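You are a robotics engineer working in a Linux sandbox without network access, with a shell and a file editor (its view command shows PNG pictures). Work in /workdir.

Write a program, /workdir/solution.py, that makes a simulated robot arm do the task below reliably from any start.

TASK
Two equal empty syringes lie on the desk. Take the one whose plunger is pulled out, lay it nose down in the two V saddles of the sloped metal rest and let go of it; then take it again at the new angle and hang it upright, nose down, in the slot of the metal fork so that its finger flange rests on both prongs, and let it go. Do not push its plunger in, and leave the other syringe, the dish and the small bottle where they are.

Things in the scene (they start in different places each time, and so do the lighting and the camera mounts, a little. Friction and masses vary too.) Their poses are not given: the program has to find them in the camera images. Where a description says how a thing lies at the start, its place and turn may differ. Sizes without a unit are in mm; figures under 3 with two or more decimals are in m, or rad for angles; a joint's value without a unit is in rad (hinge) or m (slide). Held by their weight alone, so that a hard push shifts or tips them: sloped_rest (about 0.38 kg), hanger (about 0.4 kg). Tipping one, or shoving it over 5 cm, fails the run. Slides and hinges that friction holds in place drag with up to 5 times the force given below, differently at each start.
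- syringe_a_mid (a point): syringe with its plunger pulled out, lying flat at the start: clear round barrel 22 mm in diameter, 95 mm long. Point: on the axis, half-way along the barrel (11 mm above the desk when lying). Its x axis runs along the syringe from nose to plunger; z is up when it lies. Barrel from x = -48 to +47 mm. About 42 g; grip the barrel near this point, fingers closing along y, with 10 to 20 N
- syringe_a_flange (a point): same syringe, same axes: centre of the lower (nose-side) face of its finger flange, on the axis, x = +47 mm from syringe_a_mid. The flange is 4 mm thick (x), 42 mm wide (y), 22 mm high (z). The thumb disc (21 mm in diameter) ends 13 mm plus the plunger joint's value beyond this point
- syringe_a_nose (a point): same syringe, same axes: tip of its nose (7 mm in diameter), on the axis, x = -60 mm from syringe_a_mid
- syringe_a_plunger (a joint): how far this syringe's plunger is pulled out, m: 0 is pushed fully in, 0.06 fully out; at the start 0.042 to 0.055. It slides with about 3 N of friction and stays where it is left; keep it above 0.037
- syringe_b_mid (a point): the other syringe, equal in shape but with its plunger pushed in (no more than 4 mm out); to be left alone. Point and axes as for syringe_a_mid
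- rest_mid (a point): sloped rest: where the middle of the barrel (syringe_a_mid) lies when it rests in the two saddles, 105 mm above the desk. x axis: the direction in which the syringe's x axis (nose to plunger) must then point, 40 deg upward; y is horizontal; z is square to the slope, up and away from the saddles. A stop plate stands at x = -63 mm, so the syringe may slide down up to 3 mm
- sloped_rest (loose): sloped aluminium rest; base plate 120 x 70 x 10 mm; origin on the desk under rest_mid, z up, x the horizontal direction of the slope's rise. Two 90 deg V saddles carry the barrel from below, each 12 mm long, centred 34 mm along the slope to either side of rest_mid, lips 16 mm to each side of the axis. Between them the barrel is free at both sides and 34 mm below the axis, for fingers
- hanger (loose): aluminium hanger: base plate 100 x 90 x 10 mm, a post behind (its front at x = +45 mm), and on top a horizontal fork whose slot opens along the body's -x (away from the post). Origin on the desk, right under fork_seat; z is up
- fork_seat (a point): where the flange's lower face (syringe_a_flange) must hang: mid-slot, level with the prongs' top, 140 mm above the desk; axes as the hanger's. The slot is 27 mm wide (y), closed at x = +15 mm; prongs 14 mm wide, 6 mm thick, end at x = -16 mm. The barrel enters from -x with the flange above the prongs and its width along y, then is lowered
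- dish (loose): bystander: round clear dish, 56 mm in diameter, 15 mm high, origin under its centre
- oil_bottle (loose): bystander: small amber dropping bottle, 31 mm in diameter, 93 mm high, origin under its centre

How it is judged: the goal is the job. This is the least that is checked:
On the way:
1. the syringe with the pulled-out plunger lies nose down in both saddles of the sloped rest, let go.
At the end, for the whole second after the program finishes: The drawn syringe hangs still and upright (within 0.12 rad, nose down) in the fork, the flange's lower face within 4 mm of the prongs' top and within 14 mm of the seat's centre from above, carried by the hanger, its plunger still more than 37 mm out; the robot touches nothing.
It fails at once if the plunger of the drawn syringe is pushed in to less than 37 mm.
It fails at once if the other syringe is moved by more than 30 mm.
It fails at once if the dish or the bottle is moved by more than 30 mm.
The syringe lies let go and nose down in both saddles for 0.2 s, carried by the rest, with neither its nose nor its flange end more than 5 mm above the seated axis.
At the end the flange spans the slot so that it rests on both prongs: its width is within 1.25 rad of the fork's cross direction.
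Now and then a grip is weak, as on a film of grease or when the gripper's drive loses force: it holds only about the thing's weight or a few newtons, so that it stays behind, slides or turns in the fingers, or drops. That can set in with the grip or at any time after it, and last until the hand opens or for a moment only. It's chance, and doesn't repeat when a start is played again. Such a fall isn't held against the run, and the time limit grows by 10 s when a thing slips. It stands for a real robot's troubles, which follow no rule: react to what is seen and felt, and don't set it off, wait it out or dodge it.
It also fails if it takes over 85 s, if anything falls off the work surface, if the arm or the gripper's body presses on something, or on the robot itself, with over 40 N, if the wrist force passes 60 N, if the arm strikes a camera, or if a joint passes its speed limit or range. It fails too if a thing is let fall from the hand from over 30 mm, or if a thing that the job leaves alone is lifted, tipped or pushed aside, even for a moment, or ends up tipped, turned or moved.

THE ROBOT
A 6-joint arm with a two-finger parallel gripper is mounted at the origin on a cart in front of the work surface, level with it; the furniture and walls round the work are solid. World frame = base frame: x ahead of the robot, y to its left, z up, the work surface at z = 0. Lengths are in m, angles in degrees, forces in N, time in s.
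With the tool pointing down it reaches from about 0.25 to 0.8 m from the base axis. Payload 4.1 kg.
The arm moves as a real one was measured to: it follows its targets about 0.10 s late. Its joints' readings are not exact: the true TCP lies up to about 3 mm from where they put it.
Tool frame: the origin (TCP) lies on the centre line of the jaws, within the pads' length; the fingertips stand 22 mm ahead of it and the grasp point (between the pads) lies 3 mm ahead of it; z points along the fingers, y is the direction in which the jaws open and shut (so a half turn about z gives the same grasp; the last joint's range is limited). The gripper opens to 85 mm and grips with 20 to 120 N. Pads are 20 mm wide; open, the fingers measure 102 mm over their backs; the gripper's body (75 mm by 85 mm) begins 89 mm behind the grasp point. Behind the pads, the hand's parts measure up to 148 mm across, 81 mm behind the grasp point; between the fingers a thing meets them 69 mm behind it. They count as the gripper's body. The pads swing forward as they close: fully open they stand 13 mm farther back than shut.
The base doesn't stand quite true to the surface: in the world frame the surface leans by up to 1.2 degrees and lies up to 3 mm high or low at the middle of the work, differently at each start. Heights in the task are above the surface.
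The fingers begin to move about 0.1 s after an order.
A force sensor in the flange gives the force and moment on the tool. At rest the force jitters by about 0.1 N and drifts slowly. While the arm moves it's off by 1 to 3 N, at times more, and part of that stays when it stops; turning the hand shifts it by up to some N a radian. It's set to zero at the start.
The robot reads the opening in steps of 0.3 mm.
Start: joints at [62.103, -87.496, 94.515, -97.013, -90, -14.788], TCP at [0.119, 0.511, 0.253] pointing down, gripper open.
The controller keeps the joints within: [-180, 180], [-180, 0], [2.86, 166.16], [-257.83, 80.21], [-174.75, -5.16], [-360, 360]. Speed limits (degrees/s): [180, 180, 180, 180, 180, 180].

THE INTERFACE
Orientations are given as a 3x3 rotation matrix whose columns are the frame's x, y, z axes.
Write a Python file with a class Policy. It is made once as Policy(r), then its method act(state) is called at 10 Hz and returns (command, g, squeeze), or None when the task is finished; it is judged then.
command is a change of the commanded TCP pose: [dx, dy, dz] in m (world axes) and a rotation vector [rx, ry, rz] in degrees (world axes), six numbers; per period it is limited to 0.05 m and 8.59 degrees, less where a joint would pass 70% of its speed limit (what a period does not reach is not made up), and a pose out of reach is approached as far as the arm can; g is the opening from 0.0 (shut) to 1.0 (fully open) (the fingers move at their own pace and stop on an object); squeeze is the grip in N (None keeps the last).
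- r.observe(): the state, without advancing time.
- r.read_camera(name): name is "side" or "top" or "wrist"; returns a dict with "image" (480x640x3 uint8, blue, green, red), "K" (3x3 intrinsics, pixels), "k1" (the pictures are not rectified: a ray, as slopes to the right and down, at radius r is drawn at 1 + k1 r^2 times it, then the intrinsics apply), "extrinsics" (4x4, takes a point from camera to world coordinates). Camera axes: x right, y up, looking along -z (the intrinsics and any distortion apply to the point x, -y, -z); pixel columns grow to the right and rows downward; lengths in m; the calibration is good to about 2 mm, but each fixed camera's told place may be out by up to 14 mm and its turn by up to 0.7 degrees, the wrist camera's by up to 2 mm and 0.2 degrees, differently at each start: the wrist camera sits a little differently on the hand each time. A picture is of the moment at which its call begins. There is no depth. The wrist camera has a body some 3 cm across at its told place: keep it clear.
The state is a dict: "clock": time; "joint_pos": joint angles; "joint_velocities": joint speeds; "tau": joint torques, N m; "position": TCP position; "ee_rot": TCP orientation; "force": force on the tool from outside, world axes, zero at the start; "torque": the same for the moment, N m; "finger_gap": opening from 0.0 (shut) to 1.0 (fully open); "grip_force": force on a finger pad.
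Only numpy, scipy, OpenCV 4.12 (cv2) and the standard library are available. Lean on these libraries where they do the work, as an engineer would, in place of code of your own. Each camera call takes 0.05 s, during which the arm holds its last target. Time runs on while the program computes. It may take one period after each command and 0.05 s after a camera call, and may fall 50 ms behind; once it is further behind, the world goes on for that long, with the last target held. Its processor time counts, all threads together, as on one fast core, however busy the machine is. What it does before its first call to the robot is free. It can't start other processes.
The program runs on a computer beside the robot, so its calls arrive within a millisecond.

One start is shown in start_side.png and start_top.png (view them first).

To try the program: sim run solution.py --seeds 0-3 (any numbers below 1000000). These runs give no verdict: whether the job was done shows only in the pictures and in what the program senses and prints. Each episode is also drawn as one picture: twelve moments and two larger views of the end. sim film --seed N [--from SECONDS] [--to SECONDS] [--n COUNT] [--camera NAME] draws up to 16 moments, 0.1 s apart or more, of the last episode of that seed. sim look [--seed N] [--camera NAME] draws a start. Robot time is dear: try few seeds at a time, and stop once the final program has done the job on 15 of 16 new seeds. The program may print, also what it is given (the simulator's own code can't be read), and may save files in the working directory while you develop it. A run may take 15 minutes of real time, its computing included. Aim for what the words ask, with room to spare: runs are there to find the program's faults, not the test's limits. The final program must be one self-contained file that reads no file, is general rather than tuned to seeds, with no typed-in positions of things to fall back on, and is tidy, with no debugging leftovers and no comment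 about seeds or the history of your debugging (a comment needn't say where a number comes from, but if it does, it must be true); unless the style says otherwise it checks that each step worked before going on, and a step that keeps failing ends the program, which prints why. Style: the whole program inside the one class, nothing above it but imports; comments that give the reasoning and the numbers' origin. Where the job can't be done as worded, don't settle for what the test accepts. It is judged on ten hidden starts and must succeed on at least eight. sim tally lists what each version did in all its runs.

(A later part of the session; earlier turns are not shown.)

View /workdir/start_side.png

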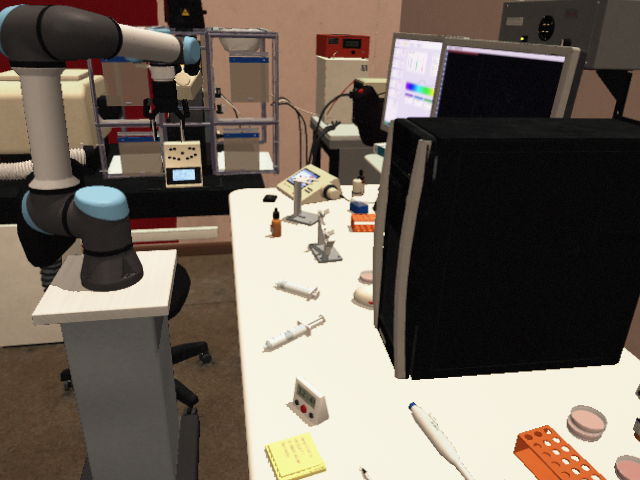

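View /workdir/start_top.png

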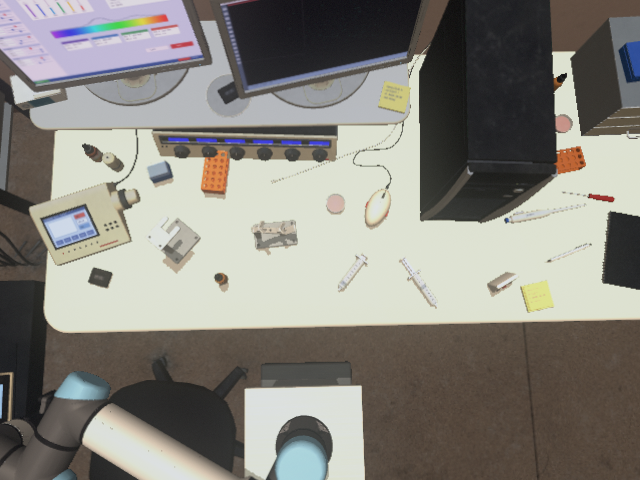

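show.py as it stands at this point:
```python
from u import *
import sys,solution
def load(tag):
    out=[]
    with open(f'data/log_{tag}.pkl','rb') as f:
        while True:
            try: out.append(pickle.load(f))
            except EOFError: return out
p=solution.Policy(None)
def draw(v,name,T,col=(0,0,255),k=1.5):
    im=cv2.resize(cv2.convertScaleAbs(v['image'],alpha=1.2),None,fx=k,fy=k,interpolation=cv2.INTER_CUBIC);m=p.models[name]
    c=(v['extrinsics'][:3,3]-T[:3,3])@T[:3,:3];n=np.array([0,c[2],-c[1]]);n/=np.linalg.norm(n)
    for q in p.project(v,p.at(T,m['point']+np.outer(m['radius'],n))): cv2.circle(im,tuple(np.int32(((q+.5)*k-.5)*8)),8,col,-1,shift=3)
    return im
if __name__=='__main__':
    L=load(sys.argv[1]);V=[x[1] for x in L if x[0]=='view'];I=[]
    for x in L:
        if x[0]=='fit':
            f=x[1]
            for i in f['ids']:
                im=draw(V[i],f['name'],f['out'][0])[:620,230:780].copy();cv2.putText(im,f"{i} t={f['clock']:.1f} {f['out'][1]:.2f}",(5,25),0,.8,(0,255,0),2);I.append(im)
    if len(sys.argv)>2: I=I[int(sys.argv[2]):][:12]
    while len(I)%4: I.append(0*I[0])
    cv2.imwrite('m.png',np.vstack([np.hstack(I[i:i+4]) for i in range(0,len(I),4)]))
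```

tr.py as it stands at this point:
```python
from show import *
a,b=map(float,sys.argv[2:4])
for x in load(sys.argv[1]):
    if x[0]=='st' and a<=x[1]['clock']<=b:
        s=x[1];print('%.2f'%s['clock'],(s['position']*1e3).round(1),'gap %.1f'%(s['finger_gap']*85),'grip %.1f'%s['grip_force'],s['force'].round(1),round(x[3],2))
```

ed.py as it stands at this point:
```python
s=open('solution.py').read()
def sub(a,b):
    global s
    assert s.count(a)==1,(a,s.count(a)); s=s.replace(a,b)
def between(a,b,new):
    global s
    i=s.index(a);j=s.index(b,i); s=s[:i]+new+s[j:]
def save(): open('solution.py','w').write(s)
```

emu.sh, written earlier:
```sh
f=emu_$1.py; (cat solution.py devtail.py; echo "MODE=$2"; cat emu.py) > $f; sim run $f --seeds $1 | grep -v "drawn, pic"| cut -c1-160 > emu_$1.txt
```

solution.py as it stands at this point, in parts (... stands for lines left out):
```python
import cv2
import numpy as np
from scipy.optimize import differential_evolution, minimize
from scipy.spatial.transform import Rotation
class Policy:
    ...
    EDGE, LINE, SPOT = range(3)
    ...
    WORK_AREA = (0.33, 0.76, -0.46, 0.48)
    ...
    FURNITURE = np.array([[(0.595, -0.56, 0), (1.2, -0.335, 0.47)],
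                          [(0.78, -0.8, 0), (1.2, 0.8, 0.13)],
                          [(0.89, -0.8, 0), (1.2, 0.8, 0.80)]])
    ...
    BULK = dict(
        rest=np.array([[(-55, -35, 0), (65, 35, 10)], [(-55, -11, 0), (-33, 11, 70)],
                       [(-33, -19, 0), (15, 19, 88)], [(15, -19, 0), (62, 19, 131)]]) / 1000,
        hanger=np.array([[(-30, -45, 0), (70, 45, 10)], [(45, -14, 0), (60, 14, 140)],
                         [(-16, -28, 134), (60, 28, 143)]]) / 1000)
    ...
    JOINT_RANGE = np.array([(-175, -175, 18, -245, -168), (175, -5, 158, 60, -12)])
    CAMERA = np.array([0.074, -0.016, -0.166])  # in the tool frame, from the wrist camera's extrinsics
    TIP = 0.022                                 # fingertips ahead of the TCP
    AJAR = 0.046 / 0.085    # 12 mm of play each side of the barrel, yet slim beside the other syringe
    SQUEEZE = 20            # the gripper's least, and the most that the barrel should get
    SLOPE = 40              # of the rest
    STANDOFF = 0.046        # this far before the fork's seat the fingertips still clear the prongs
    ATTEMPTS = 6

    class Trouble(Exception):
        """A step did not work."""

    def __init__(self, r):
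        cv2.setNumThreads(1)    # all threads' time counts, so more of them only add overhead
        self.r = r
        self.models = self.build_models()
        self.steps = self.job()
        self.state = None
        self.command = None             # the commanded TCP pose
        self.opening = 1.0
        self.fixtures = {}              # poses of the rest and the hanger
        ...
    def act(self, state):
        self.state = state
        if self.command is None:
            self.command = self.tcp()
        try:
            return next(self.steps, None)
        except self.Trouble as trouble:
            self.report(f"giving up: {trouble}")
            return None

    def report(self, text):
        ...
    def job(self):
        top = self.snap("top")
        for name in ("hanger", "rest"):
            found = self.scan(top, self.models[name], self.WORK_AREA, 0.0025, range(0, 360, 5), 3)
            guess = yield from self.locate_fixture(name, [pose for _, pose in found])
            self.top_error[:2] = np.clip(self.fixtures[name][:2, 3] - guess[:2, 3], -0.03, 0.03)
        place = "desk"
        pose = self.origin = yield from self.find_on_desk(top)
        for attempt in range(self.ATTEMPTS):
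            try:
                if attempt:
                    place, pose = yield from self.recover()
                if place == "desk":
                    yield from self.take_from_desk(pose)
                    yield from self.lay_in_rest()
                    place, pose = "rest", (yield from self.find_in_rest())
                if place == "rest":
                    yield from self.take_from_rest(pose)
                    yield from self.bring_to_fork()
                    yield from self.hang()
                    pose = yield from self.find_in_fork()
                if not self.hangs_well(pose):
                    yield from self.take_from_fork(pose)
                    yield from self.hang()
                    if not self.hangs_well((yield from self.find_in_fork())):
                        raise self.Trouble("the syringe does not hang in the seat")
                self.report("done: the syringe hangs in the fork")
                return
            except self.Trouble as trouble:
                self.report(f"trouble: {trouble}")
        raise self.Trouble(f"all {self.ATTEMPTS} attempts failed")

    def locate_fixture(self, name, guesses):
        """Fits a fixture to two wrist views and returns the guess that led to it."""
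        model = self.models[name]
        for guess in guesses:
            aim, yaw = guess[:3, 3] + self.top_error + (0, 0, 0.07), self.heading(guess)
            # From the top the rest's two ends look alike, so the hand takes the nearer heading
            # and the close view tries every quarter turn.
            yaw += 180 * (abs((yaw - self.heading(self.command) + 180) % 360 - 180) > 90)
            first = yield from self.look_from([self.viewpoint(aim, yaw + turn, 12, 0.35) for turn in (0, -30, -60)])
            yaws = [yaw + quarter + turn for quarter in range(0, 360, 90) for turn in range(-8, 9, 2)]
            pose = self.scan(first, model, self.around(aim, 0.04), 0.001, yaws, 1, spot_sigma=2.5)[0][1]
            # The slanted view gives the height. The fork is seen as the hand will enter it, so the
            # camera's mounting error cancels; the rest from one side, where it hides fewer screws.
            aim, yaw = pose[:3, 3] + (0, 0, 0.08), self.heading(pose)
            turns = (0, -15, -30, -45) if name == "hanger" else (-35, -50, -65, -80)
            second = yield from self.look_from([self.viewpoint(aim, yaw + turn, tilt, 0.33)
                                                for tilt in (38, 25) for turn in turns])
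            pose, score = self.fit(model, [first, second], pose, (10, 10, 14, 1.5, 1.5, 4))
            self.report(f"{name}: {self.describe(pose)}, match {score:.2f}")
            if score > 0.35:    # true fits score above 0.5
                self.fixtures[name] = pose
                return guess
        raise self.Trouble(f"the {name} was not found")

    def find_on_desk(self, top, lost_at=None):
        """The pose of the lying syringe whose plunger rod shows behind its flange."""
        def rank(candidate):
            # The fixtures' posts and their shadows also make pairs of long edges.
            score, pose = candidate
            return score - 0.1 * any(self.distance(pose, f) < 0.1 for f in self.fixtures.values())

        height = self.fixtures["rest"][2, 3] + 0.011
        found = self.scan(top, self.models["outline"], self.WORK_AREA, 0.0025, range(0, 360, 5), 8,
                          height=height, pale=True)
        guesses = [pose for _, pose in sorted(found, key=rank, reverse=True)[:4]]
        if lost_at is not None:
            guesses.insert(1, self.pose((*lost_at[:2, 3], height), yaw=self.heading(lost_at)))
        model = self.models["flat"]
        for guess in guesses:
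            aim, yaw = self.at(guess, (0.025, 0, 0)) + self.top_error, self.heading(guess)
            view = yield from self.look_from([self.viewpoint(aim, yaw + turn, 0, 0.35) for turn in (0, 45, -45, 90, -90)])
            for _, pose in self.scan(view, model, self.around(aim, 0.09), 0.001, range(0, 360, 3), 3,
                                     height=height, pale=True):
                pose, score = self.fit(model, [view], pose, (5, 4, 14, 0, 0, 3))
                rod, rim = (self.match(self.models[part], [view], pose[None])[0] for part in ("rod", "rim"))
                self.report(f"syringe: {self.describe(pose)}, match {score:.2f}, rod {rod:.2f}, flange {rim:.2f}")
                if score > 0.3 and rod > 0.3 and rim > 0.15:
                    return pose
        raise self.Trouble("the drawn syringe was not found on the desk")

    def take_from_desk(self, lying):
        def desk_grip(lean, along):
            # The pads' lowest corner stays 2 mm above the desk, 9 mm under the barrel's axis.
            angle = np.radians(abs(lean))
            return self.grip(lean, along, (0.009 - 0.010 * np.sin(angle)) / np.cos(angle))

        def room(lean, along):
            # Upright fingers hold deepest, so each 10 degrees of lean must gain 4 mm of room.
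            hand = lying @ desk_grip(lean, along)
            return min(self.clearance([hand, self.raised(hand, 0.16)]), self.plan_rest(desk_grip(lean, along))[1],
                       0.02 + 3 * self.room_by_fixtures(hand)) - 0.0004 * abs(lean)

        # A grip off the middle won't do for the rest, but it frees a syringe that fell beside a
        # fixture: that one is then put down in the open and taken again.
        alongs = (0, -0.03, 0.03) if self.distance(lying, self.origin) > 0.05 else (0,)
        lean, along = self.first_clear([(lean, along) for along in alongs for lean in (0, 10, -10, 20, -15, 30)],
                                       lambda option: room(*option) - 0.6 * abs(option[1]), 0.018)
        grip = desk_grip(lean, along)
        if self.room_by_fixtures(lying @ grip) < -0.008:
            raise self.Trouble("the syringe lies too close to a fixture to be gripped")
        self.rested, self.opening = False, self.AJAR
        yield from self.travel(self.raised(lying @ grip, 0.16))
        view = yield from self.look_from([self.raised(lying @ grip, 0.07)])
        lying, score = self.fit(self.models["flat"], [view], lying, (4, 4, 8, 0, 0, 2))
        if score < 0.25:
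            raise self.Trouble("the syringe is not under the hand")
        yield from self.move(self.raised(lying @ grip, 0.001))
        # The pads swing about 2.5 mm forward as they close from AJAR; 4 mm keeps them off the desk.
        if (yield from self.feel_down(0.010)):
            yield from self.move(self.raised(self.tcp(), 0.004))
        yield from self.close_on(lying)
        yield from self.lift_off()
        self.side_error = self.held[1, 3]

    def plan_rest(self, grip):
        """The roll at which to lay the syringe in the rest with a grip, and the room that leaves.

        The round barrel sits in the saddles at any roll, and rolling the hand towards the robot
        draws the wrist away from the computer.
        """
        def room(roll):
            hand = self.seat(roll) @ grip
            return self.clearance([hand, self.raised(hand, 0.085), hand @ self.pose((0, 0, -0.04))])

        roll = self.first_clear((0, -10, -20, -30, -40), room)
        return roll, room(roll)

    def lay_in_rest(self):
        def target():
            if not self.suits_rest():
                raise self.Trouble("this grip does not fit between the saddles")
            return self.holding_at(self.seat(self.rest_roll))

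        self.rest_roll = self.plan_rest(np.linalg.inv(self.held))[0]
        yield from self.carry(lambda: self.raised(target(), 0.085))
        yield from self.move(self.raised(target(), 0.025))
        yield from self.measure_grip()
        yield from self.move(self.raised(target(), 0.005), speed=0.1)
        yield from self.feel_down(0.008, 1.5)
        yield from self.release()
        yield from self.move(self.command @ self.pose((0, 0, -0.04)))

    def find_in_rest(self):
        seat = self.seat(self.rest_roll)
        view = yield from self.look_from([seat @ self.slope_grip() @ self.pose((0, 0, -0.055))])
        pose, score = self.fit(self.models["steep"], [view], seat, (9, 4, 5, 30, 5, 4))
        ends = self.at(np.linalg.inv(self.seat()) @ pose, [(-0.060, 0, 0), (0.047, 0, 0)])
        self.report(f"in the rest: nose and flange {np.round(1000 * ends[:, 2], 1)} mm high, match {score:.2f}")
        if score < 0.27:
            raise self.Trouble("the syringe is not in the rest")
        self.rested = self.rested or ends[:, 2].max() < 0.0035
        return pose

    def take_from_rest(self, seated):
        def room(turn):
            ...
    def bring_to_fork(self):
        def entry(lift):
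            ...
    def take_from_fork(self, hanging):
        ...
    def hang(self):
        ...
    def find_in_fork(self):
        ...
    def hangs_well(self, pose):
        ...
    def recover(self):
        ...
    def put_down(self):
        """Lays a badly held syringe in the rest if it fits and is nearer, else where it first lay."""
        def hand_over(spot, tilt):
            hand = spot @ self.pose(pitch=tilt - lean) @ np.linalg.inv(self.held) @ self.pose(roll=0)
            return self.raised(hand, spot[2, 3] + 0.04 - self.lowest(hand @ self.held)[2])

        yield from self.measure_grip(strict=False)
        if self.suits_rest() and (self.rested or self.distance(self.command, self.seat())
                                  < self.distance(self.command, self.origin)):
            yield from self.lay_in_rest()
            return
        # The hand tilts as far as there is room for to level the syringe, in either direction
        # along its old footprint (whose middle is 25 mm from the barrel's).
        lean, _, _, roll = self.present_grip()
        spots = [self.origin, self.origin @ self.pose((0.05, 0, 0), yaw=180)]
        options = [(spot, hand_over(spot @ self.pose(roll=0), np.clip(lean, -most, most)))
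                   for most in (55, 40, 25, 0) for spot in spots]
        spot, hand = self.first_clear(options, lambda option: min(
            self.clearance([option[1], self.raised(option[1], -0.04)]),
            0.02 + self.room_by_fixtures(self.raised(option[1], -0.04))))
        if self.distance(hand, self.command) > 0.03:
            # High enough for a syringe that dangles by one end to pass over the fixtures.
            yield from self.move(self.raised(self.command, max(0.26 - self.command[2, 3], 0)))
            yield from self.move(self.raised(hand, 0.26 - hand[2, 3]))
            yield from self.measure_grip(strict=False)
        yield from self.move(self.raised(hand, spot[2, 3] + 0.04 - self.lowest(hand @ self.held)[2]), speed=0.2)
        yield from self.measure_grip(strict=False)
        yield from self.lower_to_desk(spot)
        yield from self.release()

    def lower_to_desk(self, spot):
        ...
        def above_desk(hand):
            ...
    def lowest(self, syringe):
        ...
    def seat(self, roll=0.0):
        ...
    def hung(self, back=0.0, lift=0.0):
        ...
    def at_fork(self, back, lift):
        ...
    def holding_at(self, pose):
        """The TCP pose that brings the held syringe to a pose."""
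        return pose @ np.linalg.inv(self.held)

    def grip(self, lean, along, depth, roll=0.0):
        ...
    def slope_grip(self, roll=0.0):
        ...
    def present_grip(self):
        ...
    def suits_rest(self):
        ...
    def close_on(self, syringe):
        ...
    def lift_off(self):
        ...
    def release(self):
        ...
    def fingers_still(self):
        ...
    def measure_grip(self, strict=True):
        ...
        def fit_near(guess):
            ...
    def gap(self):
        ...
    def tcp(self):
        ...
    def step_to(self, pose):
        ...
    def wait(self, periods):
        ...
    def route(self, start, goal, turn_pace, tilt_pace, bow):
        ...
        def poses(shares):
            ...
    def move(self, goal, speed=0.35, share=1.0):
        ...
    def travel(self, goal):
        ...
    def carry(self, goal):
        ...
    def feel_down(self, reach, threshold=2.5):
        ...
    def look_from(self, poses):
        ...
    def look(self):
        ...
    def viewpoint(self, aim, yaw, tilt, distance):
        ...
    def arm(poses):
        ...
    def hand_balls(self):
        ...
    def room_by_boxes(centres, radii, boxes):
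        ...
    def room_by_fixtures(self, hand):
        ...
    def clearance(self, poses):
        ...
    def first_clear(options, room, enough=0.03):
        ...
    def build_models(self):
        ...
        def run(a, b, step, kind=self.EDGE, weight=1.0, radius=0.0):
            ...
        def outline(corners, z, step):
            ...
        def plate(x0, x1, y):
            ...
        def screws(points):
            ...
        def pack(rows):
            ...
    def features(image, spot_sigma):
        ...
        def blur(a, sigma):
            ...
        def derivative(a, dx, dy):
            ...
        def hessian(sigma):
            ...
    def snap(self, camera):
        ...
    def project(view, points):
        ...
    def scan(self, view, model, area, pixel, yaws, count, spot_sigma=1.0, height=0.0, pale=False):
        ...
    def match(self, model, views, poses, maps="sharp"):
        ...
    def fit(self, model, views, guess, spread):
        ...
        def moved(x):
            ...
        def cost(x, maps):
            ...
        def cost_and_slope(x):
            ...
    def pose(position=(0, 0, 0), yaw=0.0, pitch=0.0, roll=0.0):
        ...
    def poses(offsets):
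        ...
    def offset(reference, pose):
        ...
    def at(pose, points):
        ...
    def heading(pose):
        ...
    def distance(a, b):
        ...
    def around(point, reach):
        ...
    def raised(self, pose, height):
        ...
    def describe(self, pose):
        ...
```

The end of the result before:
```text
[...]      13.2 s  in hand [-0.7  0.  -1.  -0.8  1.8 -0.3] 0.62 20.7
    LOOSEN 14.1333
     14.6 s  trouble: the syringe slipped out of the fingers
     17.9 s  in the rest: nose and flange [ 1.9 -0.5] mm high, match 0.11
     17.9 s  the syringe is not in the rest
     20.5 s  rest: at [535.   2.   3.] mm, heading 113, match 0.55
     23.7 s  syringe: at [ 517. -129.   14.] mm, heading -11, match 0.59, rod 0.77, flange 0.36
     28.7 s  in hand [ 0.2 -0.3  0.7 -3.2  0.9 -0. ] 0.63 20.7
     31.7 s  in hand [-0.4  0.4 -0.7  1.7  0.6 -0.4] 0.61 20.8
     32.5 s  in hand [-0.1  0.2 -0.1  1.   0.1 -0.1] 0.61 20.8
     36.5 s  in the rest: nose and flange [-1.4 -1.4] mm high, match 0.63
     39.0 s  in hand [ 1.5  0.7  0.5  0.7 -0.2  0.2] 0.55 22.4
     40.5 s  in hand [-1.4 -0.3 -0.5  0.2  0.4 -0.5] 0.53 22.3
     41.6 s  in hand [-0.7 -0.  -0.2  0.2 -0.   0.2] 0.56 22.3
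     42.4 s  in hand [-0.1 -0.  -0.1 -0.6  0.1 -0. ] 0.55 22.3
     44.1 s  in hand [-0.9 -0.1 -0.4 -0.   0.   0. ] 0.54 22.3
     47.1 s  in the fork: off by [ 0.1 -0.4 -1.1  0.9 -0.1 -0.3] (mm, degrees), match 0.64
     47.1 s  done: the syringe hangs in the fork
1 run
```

```bash
cd /workdir; sim film --seed 20 --from 29 --to 35 --n 12 --camera wrist; sh emu.sh 22 "(2,1.3,4,45)"; sh emu.sh 23 "(2,3.6,4,46)"; sh emu.sh 24 "(1,4.2,3,24)"; cat emu_2[234].txt | grep -v "in hand"
```

```text
picture: /workdir/pics/part_2_20.png
seed 22: ran (39.13 s, 0.63 s of it while the program computed)
  peaks (forces smoothed over 0.04 s; joint_speed as a share of its limit): {'wrist_N': 6.29, 'joint_speed': 0.47}
  printed:
    TAG 299392
      3.1 s  hanger: at [449. 228.  -2.] mm, heading 129, match 0.59
      5.9 s  rest: at [570. -67.   0.] mm, heading 93, match 0.59
      7.3 s  syringe: at [ 452. -384.   10.] mm, heading 64, match 0.66, rod 0.76, flange 0.55
     20.2 s  in the rest: nose and flange [-2.  -1.9] mm high, match 0.68
    LOOSEN 23.1333
     23.9 s  trouble: the syringe slipped out of the fingers
     26.6 s  in the rest: nose and flange [-2.2 -2.1] mm high, match 0.65
     37.8 s  in the fork: off by [-1.1 -0.4 -0.7 -0.7  0.2 -0.1] (mm, degrees), match 0.64
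     37.8 s  done: the syringe hangs in the fork
1 run
seed 23: stopped at 85.00 s: out of time (85.0 s, 4.83 s of it while the program computed)
  peaks (forces smoothed over 0.04 s; joint_speed as a share of its limit): {'wrist_N': 7.4, 'joint_speed': 0.6}
  printed:
    TAG 976474
      3.1 s  hanger: at [520. 388.  -2.] mm, heading 137, match 0.60
      5.8 s  rest: at [546.  84.   1.] mm, heading 95, match 0.56
      8.5 s  syringe: at [ 514. -197.   16.] mm, heading -153, match 0.63, rod 0.57, flange 0.60
     21.8 s  in the rest: nose and flange [0.7 0.6] mm high, match 0.62
    LOOSEN 27.0583
     27.6 s  the syringe moved in the fingers by [-51.6   2.8   0.2  -1.  -18.5  -1.5] (mm, degrees)
     27.6 s  trouble: this grip does not fit under the prongs
     28.2 s  trouble: the syringe slipped out of the fingers
     30.8 s  in the fork: off by [-0.5  4.   4.   2.2  1.   3. ] (mm, degrees), match 0.16
     30.8 s  the syringe is not in the fork
     33.5 s  hanger: at [521. 386.   0.] mm, heading 137, match 0.57
     37.8 s  syringe: at [ 643. -244.    8.] mm, heading -18, match 0.16, rod 0.23, flange 0.09
     37.8 s  syringe: at [ 719. -270.   12.] mm, heading 164, match 0.17, rod 0.59, flange 0.12
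     37.8 s  syringe: at [ 638. -213.   12.] mm, heading 147, match 0.06, rod 0.00, flange 0.08
     40.6 s  syringe: at [583. 356.  12.] mm, heading 148, match 0.27, rod 0.35, flange 0.26
     40.6 s  syringe: at [485. 378.  15.] mm, heading -43, match 0.22, rod 0.04, flange 0.29
     40.6 s  syringe: at [538. 389.  12.] mm, heading -32, match 0.20, rod 0.71, flange -0.13
     42.9 s  syringe: at [459. 334.  13.] mm, heading 80, match 0.18, rod 0.51, flange 0.07
     42.9 s  syringe: at [500. 355.  13.] mm, heading -39, match 0.14, rod 0.14, flange 0.02
     42.9 s  syringe: at [369. 209.  14.] mm, heading 180, match 0.16, rod 0.38, flange 0.42
     45.5 s  syringe: at [ 504. -289.   18.] mm, heading -9, match 0.54, rod -0.07, flange 0.50
     45.5 s  syringe: at [ 473. -284.   12.] mm, heading 171, match 0.31, rod 0.01, flange -0.00
     45.5 s  syringe: at [ 545. -293.   11.] mm, heading -3, match 0.24, rod 0.18, flange 0.09
     47.7 s  syringe: at [572.  48.  15.] mm, heading 92, match 0.19, rod 0.34, flange 0.14
     47.7 s  syringe: at [547.  79.  14.] mm, heading -86, match 0.20, rod 0.18, flange 0.45
     47.7 s  syringe: at [522.  55.  14.] mm, heading 79, match 0.19, rod 0.31, flange 0.20
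     47.7 s  trouble: the drawn syringe was not found on the desk
     52.3 s  in the rest: nose and flange [3.4 2.7] mm high, match 0.17
     52.3 s  the syringe is not in the rest
     54.8 s  rest: at [546.  84.   2.] mm, heading 96, match 0.57
     57.9 s  syringe: at [ 643. -244.    8.] mm, heading -18, match 0.16, rod 0.22, flange 0.10
     57.9 s  syringe: at [ 638. -213.   15.] mm, heading 147, match 0.07, rod 0.00, flange 0.10
     57.9 s  syringe: at [ 719. -270.   12.] mm, heading 164, match 0.17, rod 0.58, flange 0.12
     62.5 s  syringe: at [567. 103.  15.] mm, heading 96, match 0.17, rod 0.00, flange 0.18
     62.5 s  syringe: at [548.  77.  15.] mm, heading -86, match 0.21, rod 0.14, flange 0.25
     62.5 s  syringe: at [574.  29.  13.] mm, heading 92, match 0.18, rod 0.37, flange 0.12
     63.9 s  syringe: at [462. 349.  13.] mm, heading 80, match 0.18, rod 0.62, flange 0.05
     63.9 s  syringe: at [500. 355.  13.] mm, heading -39, match 0.14, rod 0.13, flange 0.04
     63.9 s  syringe: at [369. 209.  13.] mm, heading 180, match 0.17, rod 0.43, flange 0.44
     66.9 s  syringe: at [478. 139.  11.] mm, heading -6, match 0.15, rod 0.19, flange 0.08
     66.9 s  syringe: at [365. 149.  12.] mm, heading 176, match 0.16, rod 0.06, flange 0.35
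     66.9 s  syringe: at [499.  81.  14.] mm, heading 93, match 0.13, rod 0.16, flange 0.10
     69.0 s  syringe: at [ 504. -289.   19.] mm, heading -9, match 0.53, rod -0.08, flange 0.51
     69.0 s  syringe: at [ 473. -284.   13.] mm, heading 171, match 0.30, rod -0.00, flange -0.00
     69.0 s  syringe: at [ 545. -292.   12.] mm, heading -3, match 0.23, rod 0.21, flange 0.09
     69.0 s  trouble: the drawn syringe was not found on the desk
     74.3 s  syringe: at [ 643. -244.    8.] mm, heading -18, match 0.16, rod 0.23, flange 0.11
     74.3 s  syringe: at [ 638. -213.   15.] mm, heading 146, match 0.07, rod 0.00, flange 0.09
     74.3 s  syringe: at [ 711. -268.   13.] mm, heading 164, match 0.16, rod 0.58, flange -0.02
     77.5 s  syringe: at [ 504. -289.   19.] mm, heading -9, match 0.50, rod -0.12, flange 0.39
     77.5 s  syringe: at [ 472. -284.   18.] mm, heading 170, match 0.30, rod -0.00, flange 0.00
     77.5 s  syringe: at [ 535. -294.   13.] mm, heading -9, match 0.23, rod 0.00, flange -0.00
     78.4 s  syringe: at [ 504. -289.   18.] mm, heading -9, match 0.52, rod -0.08, flange 0.48
     78.4 s  syringe: at [ 473. -284.   13.] mm, heading 169, match 0.31, rod -0.00, flange 0.00
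     78.4 s  syringe: at [ 535. -293.   13.] mm, heading -7, match 0.26, rod 0.11, flange -0.03
     80.5 s  syringe: at [478. 139.  11.] mm, heading -6, match 0.14, rod 0.19, flange 0.07
     80.5 s  syringe: at [365. 149.  11.] mm, heading 176, match 0.16, rod 0.07, flange 0.34
     80.5 s  syringe: at [499.  80.  13.] mm, heading 93, match 0.13, rod 0.17, flange 0.08
     83.8 s  syringe: at [549.  68.  20.] mm, heading -90, match 0.22, rod 0.18, flange 0.16
     83.8 s  syringe: at [572.  48.  17.] mm, heading 92, match 0.19, rod 0.34, flange 0.13
     83.8 s  syringe: at [522.  55.  13.] mm, heading 79, match 0.19, rod 0.27, flange 0.15
     83.8 s  trouble: the drawn syringe was not found on the desk
1 run
seed 24: ran (32.0 s, 0.55 s of it while the program computed)
  peaks (forces smoothed over 0.04 s; joint_speed as a share of its limit): {'wrist_N': 9.04, 'joint_speed': 0.58}
  printed:
    TAG 487916
      3.4 s  hanger: at [607. 285.  10.] mm, heading 129, match 0.58
      5.8 s  rest: at [504. 124.   8.] mm, heading 111, match 0.56
      7.6 s  syringe: at [ 528. -355.    6.] mm, heading 127, match 0.60, rod 0.56, flange 0.55
    LOOSEN 16.8
     17.4 s  trouble: the syringe slipped out of the fingers
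     19.9 s  in the rest: nose and flange [-3.7 -3. ] mm high, match 0.60
     30.6 s  in the fork: off by [-1.3 -0.3 -1.   2.   0.2  0.2] (mm, degrees), match 0.64
     30.6 s  done: the syringe hangs in the fork
1 run
```

```bash
cd /workdir; python3 - <<'E'
from show import *
L=load('976474');V=[x[1] for x in L if x[0]=='view']
ids=[i for i,v in enumerate(V) if 27<v['st']['clock']<41];print([(i,round(V[i]['st']['clock'],1)) for i in ids])
I=[V[i]['image'] for i in ids][:8]
while len(I)%2: I.append(I[0]*0)
cv2.imwrite('m.png',np.vstack([np.hstack(I[i:i+2]) for i in range(0,len(I),2)]))
E
```

View /workdir/m.png

View /workdir/pics/part_2_20.png

```text
[(15, 27.6), (16, 30.8), (17, 32.6), (18, 33.5), (19, 35.0), (20, 37.8), (21, 40.6)]
```

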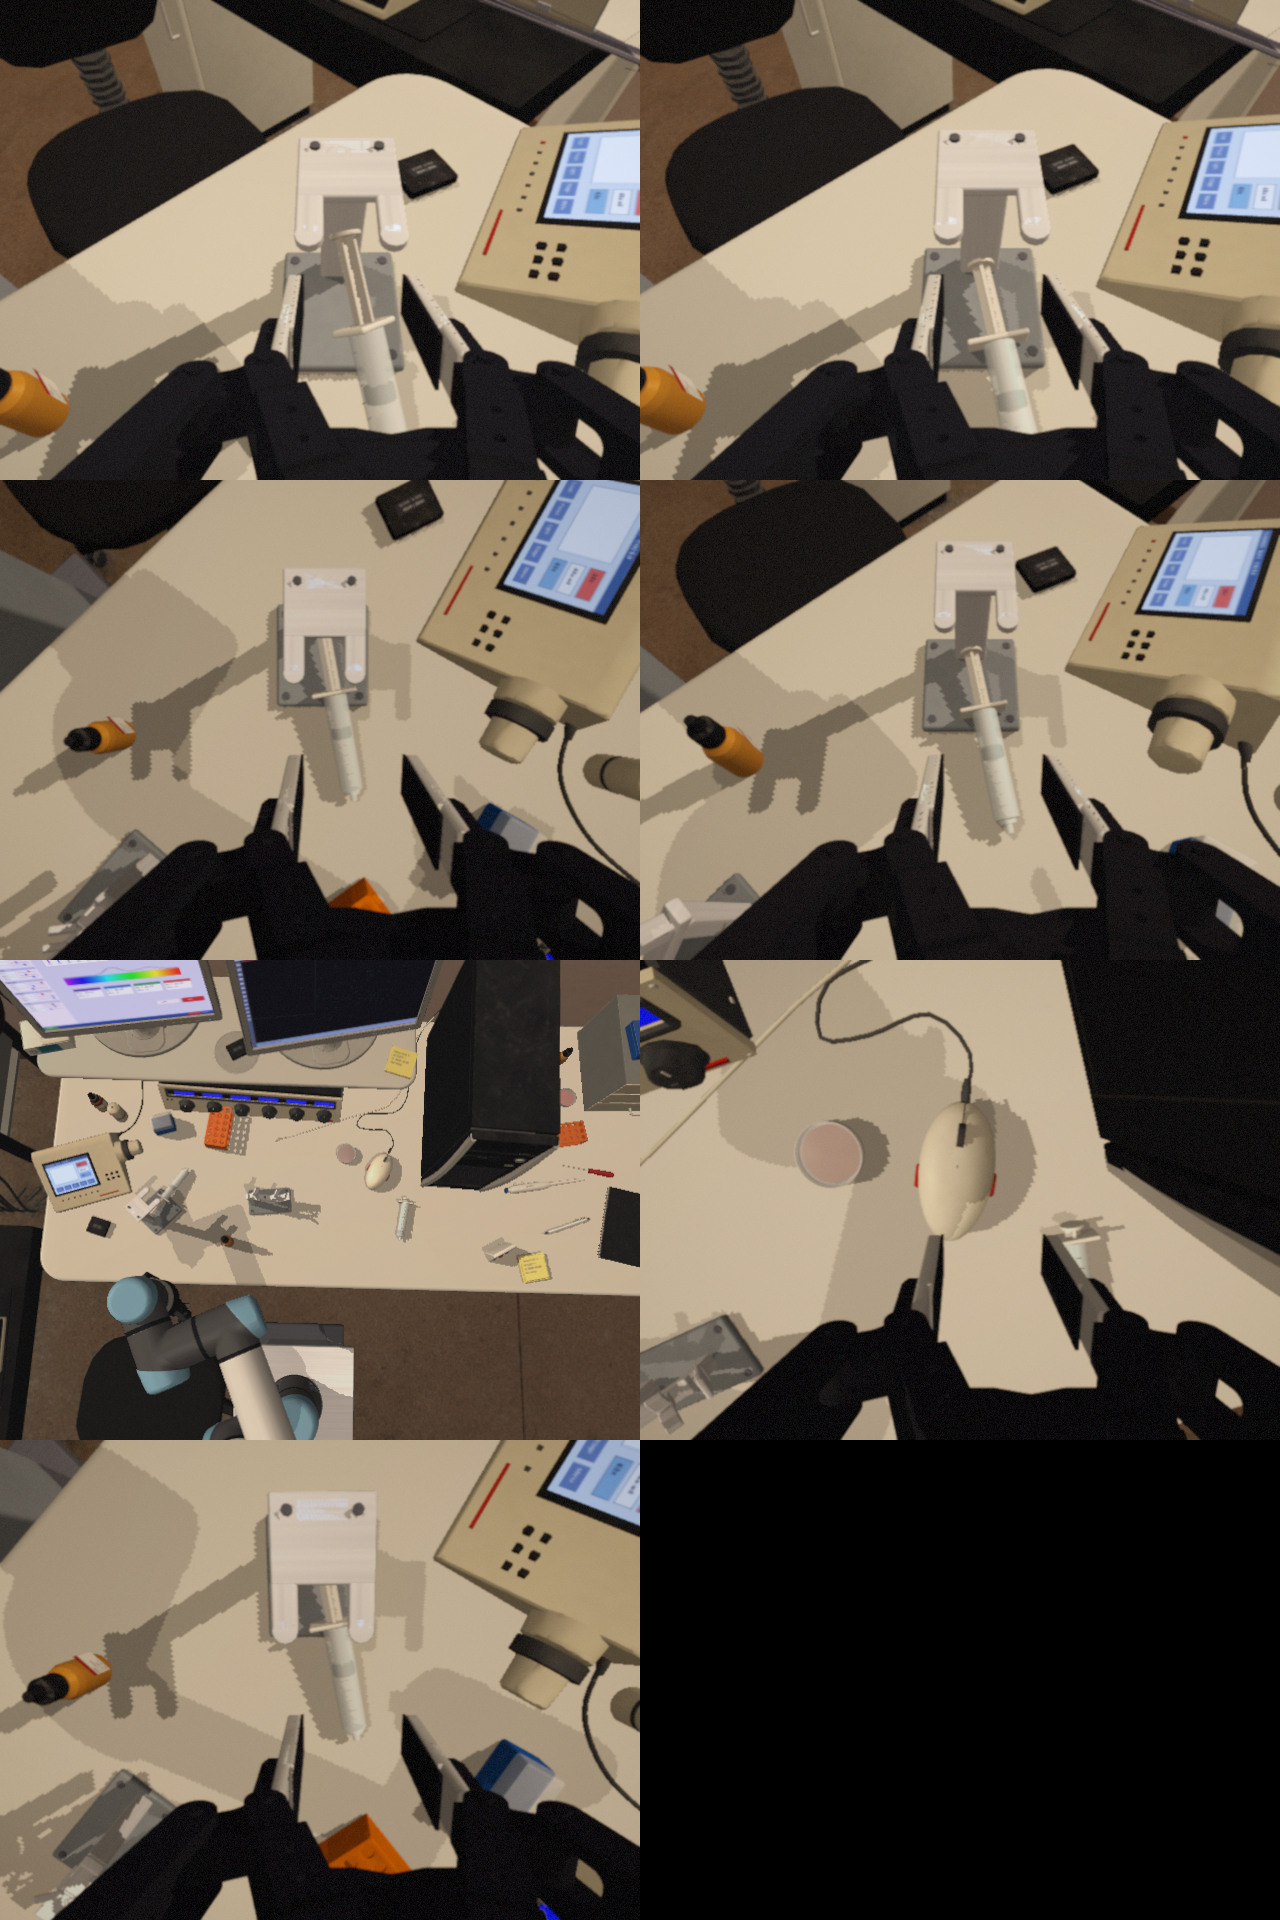

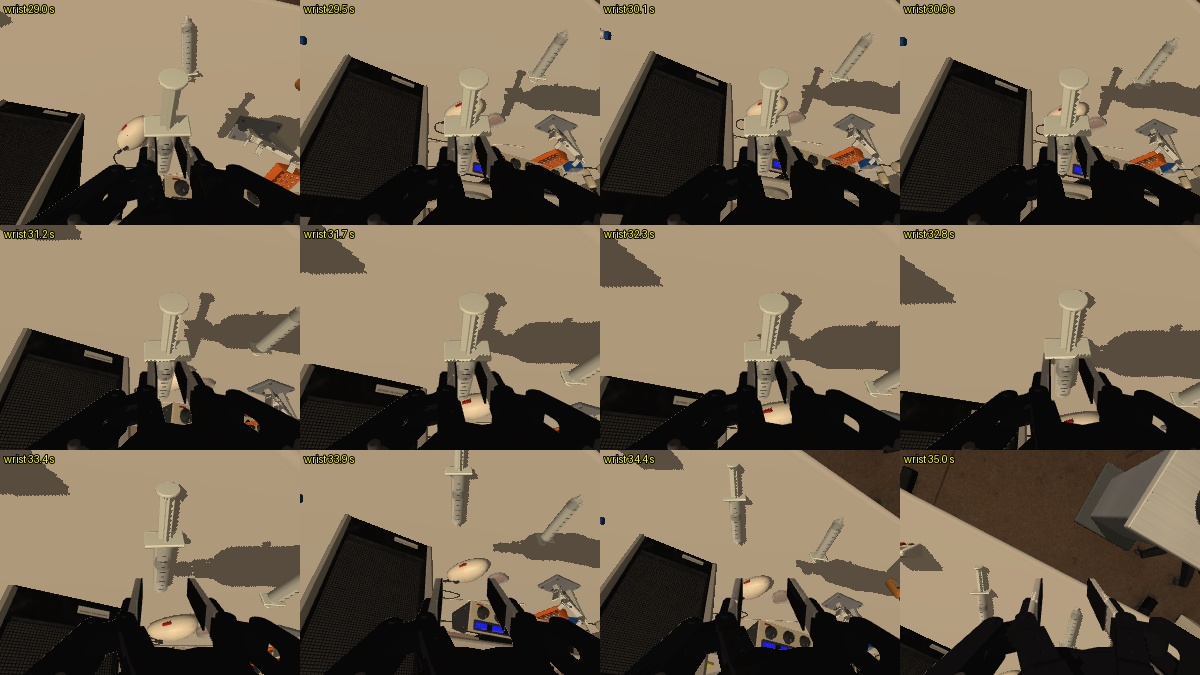

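```bash
cd /workdir; python3 tr.py 503781 13.2 14; python3 - <<'E'
from ed import *
sub('''        """A step did not work."""
''','''        """A step did not work."""

    class Stuck(Exception):
        """Trying again would not help."""
''')
sub("        except self.Trouble as trouble:\n            self.report(f\"giving up","        except (self.Trouble, self.Stuck) as trouble:\n            self.report(f\"giving up")
sub('raise self.Trouble(f"all {self.ATTEMPTS}','raise self.Stuck(f"all {self.ATTEMPTS}')
sub('raise self.Trouble(f"the {name} was not found")','raise self.Stuck(f"the {name} was not found")')
sub('raise self.Trouble("the syringe lies too close','raise self.Stuck("the syringe lies too close')
between("        if lost_at is not None:","    def take_from_desk",'''        if lost_at is not None:
            guesses.insert(1, self.pose((*lost_at[:2, 3], height), yaw=self.heading(lost_at)))
        model = self.models["flat"]
        for guess in guesses:
            aim, yaw = self.at(guess, (0.025, 0, 0)) + self.top_error, self.heading(guess)
            views = [self.viewpoint(aim, yaw + turn, 0, 0.35) for turn in (0, 45, -45, 90, -90)]
            if self.distance(guess, self.fixtures["hanger"]) < 0.11:    # slanted, to see under the fork
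                views[:0] = [self.viewpoint(aim, self.heading(self.fixtures["hanger"]) + turn, 30, 0.38)
                             for turn in (0, -20, -40)]
            view = yield from self.look_from(views)
            for _, pose in self.scan(view, model, self.around(aim, 0.09), 0.001, range(0, 360, 3), 3,
                                     height=height, pale=True):
                pose, score = self.fit(model, [view], pose, (10, 6, 18, 0, 2 * self.tilt_of(pose), 4))
                rod, rim = (self.match(self.models[part], [view], pose[None])[0] for part in ("rod", "rim"))
                # Drawn syringes score about 0.6 (less with the scale underneath) and their rods
                # above 0.5; the other syringe's missing rod scores about 0.
                if score > 0.28 and rod > 0.3 and rim > 0.15:
                    self.report(f"syringe: {self.describe(pose)}, match {score:.2f}, rod {rod:.2f}")
                    return pose
        raise self.Stuck("the drawn syringe was not found on the desk")

    def tilt_of(self, lying):
        """How far a lying syringe may be tilted: one that fell can have an end on a 10 mm base plate."""
        fell = self.origin is not None
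        return 6 * (fell and any(self.distance(lying, pose) < 0.16 for pose in self.fixtures.values()))

''')
import ed
ed.s=ed.s.replace("2 * self.tilt_of(pose)","self.tilt_of(pose)").replace("return 6 * (fell","return 9 * (fell")
sub("[view], lying, (4, 4, 8, 0, 0, 2))\n        if score < 0.25","[view], lying, (4, 4, 8, 0, self.tilt_of(lying) / 3, 2))\n        if score < 0.2")
sub("(0, 10, -10, 20, -15, 30)","(0, 10, -10, 20, -20, 30)")
sub("        self.side_error = self.held[1, 3]\n",'''        self.side_error = self.held[1, 3]
        yield from self.leave_fork()

    def leave_fork(self):
        """Draws a syringe that lay partly under the fork away from the post, so that it can rise."""
        hanger = self.fixtures["hanger"]
        axis = self.at(np.linalg.inv(hanger) @ self.tcp() @ self.held,
                       [(x, 0, 0) for x in np.linspace(-0.06, 0.115, 12)]) * (1, 1, 0)
        away = axis[4] - (0.052, 0, 0)
        away /= np.linalg.norm(away)
        shadow = self.BULK["hanger"][-1:] * (1, 1, 0)
        way = self.first_clear(np.arange(0, 0.15, 0.01),
                               lambda way: self.room_by_boxes(axis + way * away, 0.021, shadow), 0.005)
        yield from self.move(self.pose(hanger[:3, :3] @ away * way) @ self.command, speed=0.1)
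''')
sub("        self.rested = self.rested or ends[:, 2].max() < 0.0035\n","        # The task allows 5 mm at either end; the ends' difference is free of the fit's height error.\n        self.rested = self.rested or (ends[:, 2].max() < 0.0035 and np.ptp(ends[:, 2]) < 0.004)\n")
sub("self.feel_down(0.008, 1.5)","self.feel_down(0.009, 1.5)")
sub(' @ np.linalg.inv(self.held) @ self.pose(roll=0)',' @ np.linalg.inv(self.held)')
sub("hand_over(spot @ self.pose(roll=0), np","hand_over(spot @ self.pose(roll=-roll), np")
save()
E
sh emu.sh 23 "(2,3.6,4,46)"; sh emu.sh 25 "(1,1.2,60,21.7)";  cat emu_23.txt emu_25.txt
```

```text
13.23 [ 488.2 -208.8   61.9] gap 20.1 grip 20.7 [ 2.1  2.1 -0.1] 0.0
13.33 [ 488.1 -208.8   62.3] gap 20.1 grip 20.7 [ 2.4  2.1 -0.4] 0.0
13.48 [ 487.9 -208.7   63.9] gap 20.1 grip 20.7 [ 2.3  1.1 -1.1] 0.0
13.58 [ 487.9 -208.6   71.8] gap 20.1 grip 20.7 [ 2.2  1.1 -0.6] 0.0
13.68 [ 488.  -208.7   87. ] gap 20.8 grip 12.8 [ 2.   1.8 -1.7] 0.0
13.78 [ 488.1 -208.8  109.7] gap 19.4 grip 0.2 [ 2.3  3.3 -0. ] 0.0
13.88 [ 488.4 -209.   138.1] gap 0.3 grip 0.0 [5.3 2.2 0.1] 0.54
13.98 [ 488.8 -209.3  161.1] gap 0.0 grip 0.0 [3.6 2.1 3.1] 0.54
seed 23: ran (52.33 s, 0.92 s of it while the program computed)
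  peaks (forces smoothed over 0.04 s; joint_speed as a share of its limit): {'wrist_N': 43.09, 'joint_speed': 0.5}
  printed:
    TAG 976474
      3.1 s  hanger: at [520. 388.  -2.] mm, heading 137, match 0.60
      5.8 s  rest: at [546.  84.   1.] mm, heading 95, match 0.56
      8.6 s  syringe: at [ 514. -197.   17.] mm, heading -153, match 0.63, rod 0.58
     14.0 s  trouble: the grip went weak
     18.0 s  syringe: at [ 514. -197.   16.] mm, heading -153, match 0.65, rod 0.57
     23.4 s  trouble: the grip went weak
     27.4 s  syringe: at [ 516. -198.   15.] mm, heading -153, match 0.65, rod 0.60
     32.6 s  in hand [-0.   0.6  0.4 -0.   1.  -0.1] 0.61 20.9
     34.8 s  in hand [ 0.3  0.1  0.7  0.4 -0.5  0. ] 0.65 20.9
     36.1 s  in hand [-0.1 -0.1 -0.2  0.  -0.  -0.1] 0.63 20.9
     36.8 s  in hand [-0.   0.1 -0.   0.   0.   0.1] 0.62 20.9
     40.5 s  in the rest: nose and flange [0.9 0.3] mm high, match 0.61
     43.1 s  in hand [ 0.3  0.   0.3 -0.2  0.1  0. ] 0.59 21.5
     44.7 s  in hand [-0.6  0.  -0.2  0.9 -0.1 -0.1] 0.58 21.5
     45.6 s  in hand [ 0.  -0.1  0.1 -0.   0.1  0.1] 0.55 21.5
     46.4 s  in hand [-0.7 -0.1 -0.3 -0.3  0.   0.1] 0.54 21.5
     48.1 s  in hand [-0.  0.  0. -0.  0. -0.] 0.54 21.5
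     51.0 s  in the fork: off by [ 1.  -0.8 -1.2 -0.3  0.4  0.3] (mm, degrees), match 0.58
     51.0 s  done: the syringe hangs in the fork
1 run
seed 25: ran (31.95 s, 0.55 s of it while the program computed)
  peaks (forces smoothed over 0.04 s; joint_speed as a share of its limit): {'wrist_N': 12.46, 'joint_speed': 0.41}
  printed:
    TAG 265331
      3.2 s  hanger: at [553. 283.  -1.] mm, heading 126, match 0.57
      5.8 s  rest: at [460.  72.   4.] mm, heading 91, match 0.57
      7.2 s  syringe: at [ 518. -144.   13.] mm, heading 89, match 0.65, rod 0.69
     12.3 s  in hand [-0.1  1.8  0.5  0.1  0.  -0.7] 0.64 20.8
    LOOSEN 12.65
     13.9 s  in hand [-0.4  0.2 -0.6  2.   2.6  0.2] 0.60 1.6
     14.9 s  in hand [ 0.2 -0.1  0.5 -0.9 -0.5  0.3] 0.63 1.6
     15.7 s  in hand [-0.1 -0.1 -0.1 -0.4  0.  -0. ] 0.68 1.6
     19.9 s  in the rest: nose and flange [-2.9 -2.9] mm high, match 0.61
     22.4 s  in hand [-0.3  0.   0.2 -0.1  0.1 -0.1] 0.55 21.8
     23.9 s  in hand [-0.1 -0.1 -0.   0.1  0.   0. ] 0.57 21.7
     24.9 s  in hand [-0.2 -0.3 -0.  -0.2  0.1  0.1] 0.58 21.7
     25.7 s  in hand [-0.2 -0.1 -0.1 -1.   0.   0.1] 0.59 21.7
     27.4 s  in hand [-0.8  0.  -0.3 -0.   0.2 -0.1] 0.60 21.7
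     30.6 s  in the fork: off by [ 0.4 -0.2 -0.5 -0.1 -0.1  0. ] (mm, degrees), match 0.64
     30.6 s  done: the syringe hangs in the fork
1 run
```

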